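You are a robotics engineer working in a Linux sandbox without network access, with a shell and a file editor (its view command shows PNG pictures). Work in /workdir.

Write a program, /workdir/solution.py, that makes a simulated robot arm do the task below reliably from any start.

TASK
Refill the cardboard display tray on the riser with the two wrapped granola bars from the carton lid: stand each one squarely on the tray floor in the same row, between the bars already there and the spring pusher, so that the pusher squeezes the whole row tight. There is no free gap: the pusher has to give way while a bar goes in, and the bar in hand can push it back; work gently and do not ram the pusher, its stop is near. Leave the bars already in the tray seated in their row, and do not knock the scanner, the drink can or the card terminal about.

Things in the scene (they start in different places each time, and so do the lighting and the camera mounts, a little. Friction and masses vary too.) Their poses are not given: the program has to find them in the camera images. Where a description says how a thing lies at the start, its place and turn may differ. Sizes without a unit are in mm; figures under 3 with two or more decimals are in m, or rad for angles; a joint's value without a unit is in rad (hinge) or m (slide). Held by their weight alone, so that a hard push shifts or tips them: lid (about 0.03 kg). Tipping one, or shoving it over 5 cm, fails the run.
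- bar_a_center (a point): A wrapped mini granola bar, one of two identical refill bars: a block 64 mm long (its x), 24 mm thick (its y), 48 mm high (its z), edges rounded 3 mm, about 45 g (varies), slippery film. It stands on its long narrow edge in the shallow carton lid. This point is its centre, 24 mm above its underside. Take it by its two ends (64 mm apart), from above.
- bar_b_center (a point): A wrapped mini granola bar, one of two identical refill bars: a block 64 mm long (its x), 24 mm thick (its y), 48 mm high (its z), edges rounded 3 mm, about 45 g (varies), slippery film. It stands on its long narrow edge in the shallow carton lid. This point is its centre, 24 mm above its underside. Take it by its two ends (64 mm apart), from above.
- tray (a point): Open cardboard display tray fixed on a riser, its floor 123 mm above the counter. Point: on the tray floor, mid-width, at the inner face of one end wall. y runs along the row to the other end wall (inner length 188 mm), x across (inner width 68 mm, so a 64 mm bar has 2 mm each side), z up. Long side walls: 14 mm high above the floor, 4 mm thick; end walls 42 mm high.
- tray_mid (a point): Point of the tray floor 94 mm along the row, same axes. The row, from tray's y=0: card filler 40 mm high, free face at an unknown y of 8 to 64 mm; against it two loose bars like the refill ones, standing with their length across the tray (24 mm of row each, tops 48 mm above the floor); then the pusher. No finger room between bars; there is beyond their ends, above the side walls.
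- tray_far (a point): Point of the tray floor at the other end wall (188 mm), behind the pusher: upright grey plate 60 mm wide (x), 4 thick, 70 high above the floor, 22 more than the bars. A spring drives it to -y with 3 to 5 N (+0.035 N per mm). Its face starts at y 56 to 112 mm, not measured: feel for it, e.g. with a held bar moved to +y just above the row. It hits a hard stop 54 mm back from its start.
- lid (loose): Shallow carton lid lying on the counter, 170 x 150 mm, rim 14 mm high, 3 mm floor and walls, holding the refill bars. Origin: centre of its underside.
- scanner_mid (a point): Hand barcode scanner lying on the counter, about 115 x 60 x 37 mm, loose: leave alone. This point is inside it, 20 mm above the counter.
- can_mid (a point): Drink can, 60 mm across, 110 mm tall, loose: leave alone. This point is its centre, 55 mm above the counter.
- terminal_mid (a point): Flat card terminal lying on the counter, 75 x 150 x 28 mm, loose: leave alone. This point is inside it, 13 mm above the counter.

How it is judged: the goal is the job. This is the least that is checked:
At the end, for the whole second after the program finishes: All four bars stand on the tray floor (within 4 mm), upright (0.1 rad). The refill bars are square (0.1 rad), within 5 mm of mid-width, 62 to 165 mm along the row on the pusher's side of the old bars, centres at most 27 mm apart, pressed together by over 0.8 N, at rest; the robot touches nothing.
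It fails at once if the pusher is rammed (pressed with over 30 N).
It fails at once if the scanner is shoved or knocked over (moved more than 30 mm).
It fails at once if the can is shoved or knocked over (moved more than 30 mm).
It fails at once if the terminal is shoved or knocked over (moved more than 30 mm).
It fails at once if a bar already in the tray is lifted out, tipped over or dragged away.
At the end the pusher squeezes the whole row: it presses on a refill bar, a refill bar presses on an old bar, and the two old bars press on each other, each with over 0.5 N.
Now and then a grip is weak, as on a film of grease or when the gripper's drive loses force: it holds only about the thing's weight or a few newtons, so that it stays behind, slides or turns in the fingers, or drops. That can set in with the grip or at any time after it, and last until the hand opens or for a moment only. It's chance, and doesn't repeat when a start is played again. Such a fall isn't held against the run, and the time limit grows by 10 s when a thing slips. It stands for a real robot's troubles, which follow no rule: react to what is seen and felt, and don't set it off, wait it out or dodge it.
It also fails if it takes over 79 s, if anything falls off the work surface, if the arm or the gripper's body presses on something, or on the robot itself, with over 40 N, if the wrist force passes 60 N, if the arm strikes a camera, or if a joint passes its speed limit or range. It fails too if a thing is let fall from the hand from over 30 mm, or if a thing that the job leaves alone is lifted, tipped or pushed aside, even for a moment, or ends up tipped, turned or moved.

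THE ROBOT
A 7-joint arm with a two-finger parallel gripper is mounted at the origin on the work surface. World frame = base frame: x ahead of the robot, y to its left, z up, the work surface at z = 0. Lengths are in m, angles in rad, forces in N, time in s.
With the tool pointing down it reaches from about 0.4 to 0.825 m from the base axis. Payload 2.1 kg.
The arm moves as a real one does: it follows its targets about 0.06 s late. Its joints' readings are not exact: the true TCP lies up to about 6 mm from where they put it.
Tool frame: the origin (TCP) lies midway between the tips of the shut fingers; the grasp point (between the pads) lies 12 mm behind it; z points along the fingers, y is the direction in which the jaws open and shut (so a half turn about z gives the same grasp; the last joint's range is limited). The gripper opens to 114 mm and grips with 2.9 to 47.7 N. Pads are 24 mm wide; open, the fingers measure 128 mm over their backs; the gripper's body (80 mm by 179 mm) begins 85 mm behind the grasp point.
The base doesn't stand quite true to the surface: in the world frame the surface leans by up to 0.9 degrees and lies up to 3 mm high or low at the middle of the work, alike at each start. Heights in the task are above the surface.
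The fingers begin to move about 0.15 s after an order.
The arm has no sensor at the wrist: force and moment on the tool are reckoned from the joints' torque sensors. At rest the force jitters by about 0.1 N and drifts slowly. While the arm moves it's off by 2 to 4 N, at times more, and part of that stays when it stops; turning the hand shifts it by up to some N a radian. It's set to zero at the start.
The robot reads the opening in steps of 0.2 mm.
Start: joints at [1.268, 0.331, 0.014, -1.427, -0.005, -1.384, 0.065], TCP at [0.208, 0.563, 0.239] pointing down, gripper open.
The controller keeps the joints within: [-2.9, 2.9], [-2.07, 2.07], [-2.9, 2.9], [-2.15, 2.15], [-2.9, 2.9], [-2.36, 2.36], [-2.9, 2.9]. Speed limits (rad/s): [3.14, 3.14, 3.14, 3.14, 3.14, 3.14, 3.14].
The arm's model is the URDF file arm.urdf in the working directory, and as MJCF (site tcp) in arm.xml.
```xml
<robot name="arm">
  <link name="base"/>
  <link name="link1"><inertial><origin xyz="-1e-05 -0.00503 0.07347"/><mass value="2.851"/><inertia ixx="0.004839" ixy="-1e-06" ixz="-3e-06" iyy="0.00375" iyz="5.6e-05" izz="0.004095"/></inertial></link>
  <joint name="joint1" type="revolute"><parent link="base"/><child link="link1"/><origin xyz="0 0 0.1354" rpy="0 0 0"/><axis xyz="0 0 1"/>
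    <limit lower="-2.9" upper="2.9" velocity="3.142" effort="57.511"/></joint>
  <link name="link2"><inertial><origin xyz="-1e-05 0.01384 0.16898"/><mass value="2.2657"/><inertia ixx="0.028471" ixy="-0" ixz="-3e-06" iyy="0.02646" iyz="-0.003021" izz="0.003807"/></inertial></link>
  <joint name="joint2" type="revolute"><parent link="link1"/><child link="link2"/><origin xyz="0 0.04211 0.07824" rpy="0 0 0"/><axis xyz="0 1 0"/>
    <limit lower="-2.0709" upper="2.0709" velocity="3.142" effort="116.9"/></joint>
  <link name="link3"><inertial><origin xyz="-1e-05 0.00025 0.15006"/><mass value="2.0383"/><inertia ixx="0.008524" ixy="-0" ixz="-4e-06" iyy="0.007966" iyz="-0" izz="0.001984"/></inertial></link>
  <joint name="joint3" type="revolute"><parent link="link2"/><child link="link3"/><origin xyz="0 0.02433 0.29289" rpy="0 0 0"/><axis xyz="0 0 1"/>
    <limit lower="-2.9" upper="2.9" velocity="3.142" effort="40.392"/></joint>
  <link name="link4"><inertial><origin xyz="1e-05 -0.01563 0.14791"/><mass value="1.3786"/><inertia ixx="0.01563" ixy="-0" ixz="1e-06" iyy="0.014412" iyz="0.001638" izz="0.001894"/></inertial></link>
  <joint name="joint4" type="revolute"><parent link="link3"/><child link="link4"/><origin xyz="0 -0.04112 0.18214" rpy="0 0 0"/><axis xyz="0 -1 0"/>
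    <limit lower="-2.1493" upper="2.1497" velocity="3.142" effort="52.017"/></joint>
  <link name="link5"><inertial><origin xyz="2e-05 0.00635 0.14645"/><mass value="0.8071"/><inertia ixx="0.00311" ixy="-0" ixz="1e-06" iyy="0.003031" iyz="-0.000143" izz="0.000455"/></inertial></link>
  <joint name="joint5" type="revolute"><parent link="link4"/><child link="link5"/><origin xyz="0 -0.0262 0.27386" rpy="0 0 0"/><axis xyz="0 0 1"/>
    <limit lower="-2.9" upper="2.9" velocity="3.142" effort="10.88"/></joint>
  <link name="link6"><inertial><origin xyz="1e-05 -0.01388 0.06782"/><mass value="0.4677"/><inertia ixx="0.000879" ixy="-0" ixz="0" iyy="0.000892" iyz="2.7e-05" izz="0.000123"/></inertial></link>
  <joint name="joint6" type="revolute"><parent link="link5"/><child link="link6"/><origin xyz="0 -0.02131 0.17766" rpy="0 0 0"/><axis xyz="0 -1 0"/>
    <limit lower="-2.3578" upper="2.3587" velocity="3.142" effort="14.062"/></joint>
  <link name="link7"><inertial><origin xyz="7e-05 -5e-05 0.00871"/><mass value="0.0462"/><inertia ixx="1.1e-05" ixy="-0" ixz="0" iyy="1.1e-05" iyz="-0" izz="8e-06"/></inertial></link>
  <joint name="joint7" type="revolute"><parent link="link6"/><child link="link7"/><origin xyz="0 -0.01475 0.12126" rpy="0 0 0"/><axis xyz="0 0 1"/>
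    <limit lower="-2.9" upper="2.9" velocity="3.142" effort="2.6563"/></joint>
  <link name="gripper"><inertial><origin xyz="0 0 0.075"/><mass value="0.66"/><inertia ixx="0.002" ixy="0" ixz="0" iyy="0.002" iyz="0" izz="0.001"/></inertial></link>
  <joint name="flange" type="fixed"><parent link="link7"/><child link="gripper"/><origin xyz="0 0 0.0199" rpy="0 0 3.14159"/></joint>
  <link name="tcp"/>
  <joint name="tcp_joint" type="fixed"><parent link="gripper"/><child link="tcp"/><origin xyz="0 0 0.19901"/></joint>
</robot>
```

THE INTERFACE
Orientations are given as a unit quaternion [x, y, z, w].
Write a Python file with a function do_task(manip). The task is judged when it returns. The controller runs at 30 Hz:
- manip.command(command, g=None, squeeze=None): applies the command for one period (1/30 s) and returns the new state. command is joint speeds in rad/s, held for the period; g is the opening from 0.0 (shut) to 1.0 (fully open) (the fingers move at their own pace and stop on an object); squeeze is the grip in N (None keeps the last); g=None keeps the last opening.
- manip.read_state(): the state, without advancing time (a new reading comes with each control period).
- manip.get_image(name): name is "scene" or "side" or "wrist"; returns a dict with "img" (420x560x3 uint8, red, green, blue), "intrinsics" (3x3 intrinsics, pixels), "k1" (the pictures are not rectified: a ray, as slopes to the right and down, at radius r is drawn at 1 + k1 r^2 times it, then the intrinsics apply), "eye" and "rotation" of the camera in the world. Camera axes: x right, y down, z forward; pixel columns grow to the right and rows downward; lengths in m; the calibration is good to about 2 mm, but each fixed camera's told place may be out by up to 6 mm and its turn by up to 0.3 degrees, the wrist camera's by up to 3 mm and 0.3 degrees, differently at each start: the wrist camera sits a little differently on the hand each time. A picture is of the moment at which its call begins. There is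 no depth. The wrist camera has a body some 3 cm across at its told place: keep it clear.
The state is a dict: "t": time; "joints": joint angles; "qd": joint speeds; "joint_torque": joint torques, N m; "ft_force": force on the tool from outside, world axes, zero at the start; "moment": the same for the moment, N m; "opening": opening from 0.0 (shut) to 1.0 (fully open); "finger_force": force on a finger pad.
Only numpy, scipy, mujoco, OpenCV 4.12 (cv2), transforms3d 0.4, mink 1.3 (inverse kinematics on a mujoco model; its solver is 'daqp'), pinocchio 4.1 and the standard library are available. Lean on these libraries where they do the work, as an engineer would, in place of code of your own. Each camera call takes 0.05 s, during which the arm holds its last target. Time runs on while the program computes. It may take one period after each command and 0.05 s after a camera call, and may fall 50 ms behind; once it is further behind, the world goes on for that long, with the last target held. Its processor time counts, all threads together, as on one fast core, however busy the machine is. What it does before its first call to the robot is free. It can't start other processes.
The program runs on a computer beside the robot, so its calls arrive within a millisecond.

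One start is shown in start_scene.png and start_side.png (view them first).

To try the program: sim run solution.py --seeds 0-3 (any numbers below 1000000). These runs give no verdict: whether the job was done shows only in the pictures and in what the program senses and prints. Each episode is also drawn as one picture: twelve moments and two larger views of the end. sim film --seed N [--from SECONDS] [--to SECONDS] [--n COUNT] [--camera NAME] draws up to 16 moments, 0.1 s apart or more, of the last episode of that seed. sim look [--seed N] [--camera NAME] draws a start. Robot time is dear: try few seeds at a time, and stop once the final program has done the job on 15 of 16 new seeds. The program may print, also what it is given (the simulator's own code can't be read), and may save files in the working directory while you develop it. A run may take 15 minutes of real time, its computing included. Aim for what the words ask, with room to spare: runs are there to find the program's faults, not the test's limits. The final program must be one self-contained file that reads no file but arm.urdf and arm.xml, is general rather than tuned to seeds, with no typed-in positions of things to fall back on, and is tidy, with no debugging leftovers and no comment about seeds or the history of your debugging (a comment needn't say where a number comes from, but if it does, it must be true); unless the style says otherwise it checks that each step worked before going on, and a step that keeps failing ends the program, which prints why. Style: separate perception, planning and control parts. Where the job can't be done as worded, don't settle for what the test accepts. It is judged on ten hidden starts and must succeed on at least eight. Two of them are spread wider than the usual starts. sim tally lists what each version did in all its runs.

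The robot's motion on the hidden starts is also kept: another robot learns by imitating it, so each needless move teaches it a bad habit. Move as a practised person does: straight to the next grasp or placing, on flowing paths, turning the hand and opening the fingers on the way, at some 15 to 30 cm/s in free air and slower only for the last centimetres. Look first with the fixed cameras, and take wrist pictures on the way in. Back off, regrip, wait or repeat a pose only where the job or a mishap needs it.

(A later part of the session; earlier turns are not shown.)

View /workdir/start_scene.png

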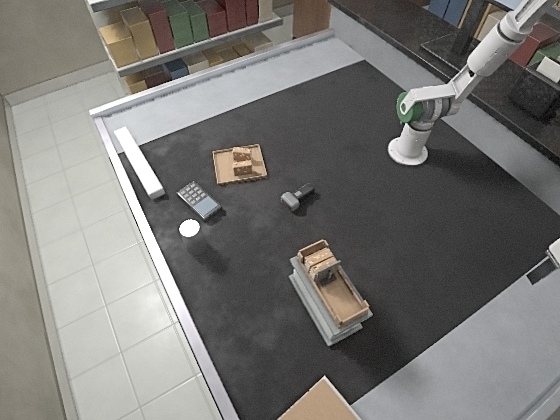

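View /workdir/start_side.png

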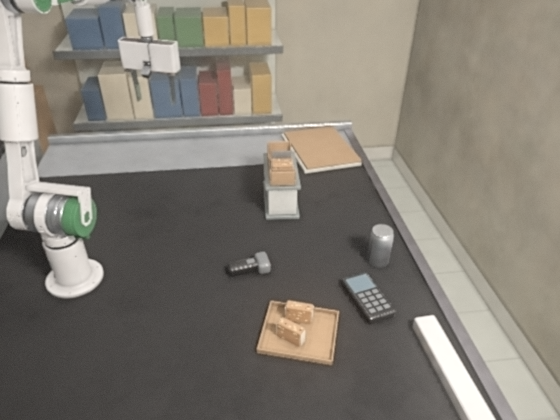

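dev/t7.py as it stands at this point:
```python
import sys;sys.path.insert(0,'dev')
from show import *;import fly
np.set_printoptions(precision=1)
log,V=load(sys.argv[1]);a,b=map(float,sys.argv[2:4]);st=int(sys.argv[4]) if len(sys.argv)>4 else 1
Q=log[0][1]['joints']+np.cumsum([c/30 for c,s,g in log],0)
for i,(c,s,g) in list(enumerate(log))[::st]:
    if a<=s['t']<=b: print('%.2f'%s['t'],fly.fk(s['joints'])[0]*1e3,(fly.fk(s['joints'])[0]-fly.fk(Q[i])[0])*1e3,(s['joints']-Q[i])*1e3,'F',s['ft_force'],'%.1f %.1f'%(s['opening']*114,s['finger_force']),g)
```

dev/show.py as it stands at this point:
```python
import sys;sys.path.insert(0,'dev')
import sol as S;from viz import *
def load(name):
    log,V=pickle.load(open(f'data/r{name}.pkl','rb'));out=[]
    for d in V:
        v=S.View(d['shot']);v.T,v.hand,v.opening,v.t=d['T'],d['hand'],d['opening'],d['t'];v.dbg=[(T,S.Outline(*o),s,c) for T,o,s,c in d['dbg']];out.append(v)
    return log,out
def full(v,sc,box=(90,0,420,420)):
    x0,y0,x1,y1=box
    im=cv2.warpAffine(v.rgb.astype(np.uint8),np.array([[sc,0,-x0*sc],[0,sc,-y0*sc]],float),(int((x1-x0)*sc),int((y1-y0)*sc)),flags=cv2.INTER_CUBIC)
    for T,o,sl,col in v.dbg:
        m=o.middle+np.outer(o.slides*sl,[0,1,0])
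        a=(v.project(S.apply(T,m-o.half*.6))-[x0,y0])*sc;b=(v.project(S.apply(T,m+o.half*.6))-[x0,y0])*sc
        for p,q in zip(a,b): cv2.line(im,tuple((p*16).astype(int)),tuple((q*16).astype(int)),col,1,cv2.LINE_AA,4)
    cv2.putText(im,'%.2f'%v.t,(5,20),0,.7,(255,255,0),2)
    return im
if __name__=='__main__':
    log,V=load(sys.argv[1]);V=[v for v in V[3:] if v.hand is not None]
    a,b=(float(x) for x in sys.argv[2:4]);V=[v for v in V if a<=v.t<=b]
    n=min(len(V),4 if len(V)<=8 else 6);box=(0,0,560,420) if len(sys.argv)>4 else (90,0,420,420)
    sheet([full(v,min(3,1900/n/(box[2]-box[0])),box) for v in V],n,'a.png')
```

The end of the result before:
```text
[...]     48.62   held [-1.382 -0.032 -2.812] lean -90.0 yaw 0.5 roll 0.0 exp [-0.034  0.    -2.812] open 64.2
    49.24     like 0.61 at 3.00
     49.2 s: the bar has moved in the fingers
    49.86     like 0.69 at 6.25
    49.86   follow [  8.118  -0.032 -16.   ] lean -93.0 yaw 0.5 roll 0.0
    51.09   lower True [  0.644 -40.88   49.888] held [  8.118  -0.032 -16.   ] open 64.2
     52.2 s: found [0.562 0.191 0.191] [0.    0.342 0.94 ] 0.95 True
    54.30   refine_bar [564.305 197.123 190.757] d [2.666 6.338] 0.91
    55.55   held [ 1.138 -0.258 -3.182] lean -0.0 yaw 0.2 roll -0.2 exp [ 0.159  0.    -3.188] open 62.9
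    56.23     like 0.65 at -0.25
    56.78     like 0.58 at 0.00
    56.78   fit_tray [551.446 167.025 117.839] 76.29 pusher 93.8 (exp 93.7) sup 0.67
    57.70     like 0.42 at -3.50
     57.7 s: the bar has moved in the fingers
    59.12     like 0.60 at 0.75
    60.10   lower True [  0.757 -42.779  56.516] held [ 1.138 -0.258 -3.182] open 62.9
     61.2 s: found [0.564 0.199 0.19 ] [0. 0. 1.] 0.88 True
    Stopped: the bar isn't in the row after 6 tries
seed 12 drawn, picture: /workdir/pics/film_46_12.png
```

```bash
cd /workdir; python dev/t7.py 12 14 19.6 3 | cut -c1-30,88-; sed -i 's/^    n=min/    V=[v for i,v in enumerate(V) if i+1==len(V) or V[i+1].t!=v.t]\n    n=min/' dev/show.py; python dev/show.py 12 14 37; sim film --seed 12 --from 16 --to 24 --n 16 --camera side
```

View /workdir/pics/a.png

```text
14.04 [ 435.1 -201.2   23.1] [1.1  0.7  0.9] 64.4 0.4 0.0
14.19 [ 435.1 -201.2   23.1] [1.3  0.3  2.1] 64.2 37.9 0.0
14.29 [ 434.3 -200.9   23.8] [1.2  0.8  0.1] 64.2 11.1 0.0
14.39 [ 431.6 -199.8   31. ] [-1.6] F [-0.5 -0.5 -0.9] 64.2 9.8 0.0
14.49 [ 430.8 -199.6   48.5] [-1.5] F [-2.3 -0.8 -0.2] 64.2 9.7 0.0
14.59 [ 431.8 -200.    72. ] [-1.6] F [-1.1  0.7  0.6] 64.2 9.7 0.0
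14.69 [ 432.7 -200.    95.5] [-9.1] F [-1.1 -0.8 -0.1] 64.2 9.7 0.0
14.79 [ 433.6 -197.2  114.8] [27.7] F [-0.8 -0.6 -0.5] 64.2 9.7 0.0
14.89 [ 437.9 -184.3  128.1] [41.8] F [-1.9 -2.1 -1.5] 64.2 9.7 0.0
14.99 [ 445.9 -159.9  136.9] [50.1] F [-1.1 -0.8 -1.4] 64.2 9.7 0.0
15.09 [ 455.  -133.   144.9] [50.6] F [-1.2 -0.5 -1. ] 64.2 9.7 0.0
15.19 [ 464.7 -104.6  153. ] [50.1] F [-2.  -1.2 -1.2] 64.2 9.7 0.0
15.29 [472.9 -79.  161.3] [ -77] F [-1.6 -0.6 -0.9] 64.2 9.7 0.0
15.39 [481.  -54.5 170.2] [ -77] F [-0.7  0.5 -0.8] 64.2 9.7 0.0
15.49 [489.5 -29.8 179.5] [ -66] F [-1.1  0.2  0. ] 64.2 9.7 0.0
15.59 [497.8  -4.5 188. ] [ -69] F [-1.9  1.6 -0.4] 64.2 9.7 0.0
15.69 [506.2  21.  196.2] [ -69] F [-2.6 -0.3 -0.4] 64.2 9.7 0.0
15.79 [514.5  46.4 204.3] [ -68] F [-0.7 -0.1 -0.3] 64.2 9.7 0.0
15.89 [523.   71.8 212.1] [ -58] F [-2.1  0.  -1.5] 64.2 9.7 0.0
15.99 [531.4  97.1 218.3] [ -43] F [-2.3 -0.3 -0.5] 64.2 9.7 0.0
16.14 [538.  119.6 222.2] [ -45] F [-3.1  0.3 -0.4] 64.2 9.7 0.0
16.24 [546.  135.5 225.2] [ -03] F [-1.1  1.7  0.4] 64.2 9.7 0.0
16.34 [547.9 152.5 226.4] [-0.  3.4 -0.2] 64.2 9.7 0.0
16.44 [548.9 150.8 226.8] [ 0.  0.8  0.1] 64.2 9.7 0.0
16.54 [548.6 148.  226.9] [ 0.  0.5 -0.2] 64.2 9.7 0.0
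16.64 [548.3 145.6 226.7] [ 0.  0.2 -0.4] 64.2 9.7 0.0
16.74 [548.9 147.4 226.6] [ 1.  0.9 -0.3] 64.2 9.7 0.0
16.89 [548.9 150.4 226.5] [ 1.  0.2  0.3] 64.2 9.7 0.0
16.99 [549.7 151.5 226.3] [ 0. -0.1 -0.6] 64.2 9.7 0.0
17.09 [551.8 155.4 225.5] [  11.7 -0.4 -1.5] 64.2 9.7 0.0
17.19 [554.7 166.7 223.9] [  13] F [-0.8 -0.7 -1.5] 64.2 9.7 0.0
17.29 [557.1 185.3 221.8] [  05] F [-1.7 -2.1 -0.5] 64.2 9.7 0.0
17.39 [558.8 205.  219.7] [-0.F [-2.2  1.8 -0.1] 64.2 9.7 0.0
17.49 [562.3 216.4 218.1] [-0. -0.3 -0.8] 64.2 9.7 0.0
17.59 [565.4 226.9 216.5] [ 0.  0.2  0.6] 64.2 9.7 0.0
17.69 [568.1 232.2 215.9] [2.5.1 -0.2] 64.2 9.7 0.0
17.79 [568.1 231.1 214.9] [ 2.  0.2 -0.6] 64.2 9.7 0.0
17.89 [568.8 229.5 211.4] [ 3. -0.2 -0.2] 64.2 9.7 0.0
17.99 [569.8 228.7 202.4] [ 5. -0.2  0.5] 64.2 9.7 0.0
18.09 [567.5 229.6 195.3] [ 3.  1.6 -1.2] 64.2 9.7 0.0
18.19 [566.7 231.1 193.2] [ 2.  0.4 -0.9] 64.2 9.7 0.0
18.29 [567.  232.1 192.4] [ 2.  0.9 -0.5] 64.2 9.7 0.0
18.39 [567.  232.5 190.6] [ 2. -0.3  0.5] 64.2 9.7 0.0
18.49 [567.1 232.5 188.5] [ 2.  0.4 -0.4] 64.2 9.7 0.0
18.59 [567.3 232.7 186.9] [ 2. -0.6  1.6] 64.2 9.7 0.0
18.69 [567.3 232.7 184.9] [ 2. -0.7  2.2] 64.2 9.7 0.0
18.79 [567.4 232.7 183.9] [ 2. -0.1  8. ] 64.2 38.0 0.0
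18.89 [567.6 233.1 183.9] [ 2. -0.4  9. ] 64.2 38.0 0.7719298245614035
18.99 [568.  233.4 183. ] [ 2. -0.1  0.4] 67.0 0.0 0.7719298245614035
19.09 [567.7 232.7 182.4] [ 2.  0.2  0.8] 78.7 0.0 0.7719298245614035
19.19 [566.6 231.3 182.4] [ 1.  1.5  0.5] 86.8 0.0 0.7719298245614035
19.29 [565.3 229.7 184.1] [-0.F [-1.7  0.9 -0.6] 87.8 0.0 0.7719298245614035
19.39 [566.1 230.3 197.3] [  08] F [-1.2 -0.5  0.3] 88.1 0.0 1.0
19.49 [567.3 230.8 220. ] [  15] F [-2.3  0.6 -0.2] 88.1 0.0 1.0
19.59 [568.2 231.1 240. ] [ 2.F [-1.8  0.9  1. ] 94.3 0.0 1.0
picture: /workdir/pics/part_1_12.png
```

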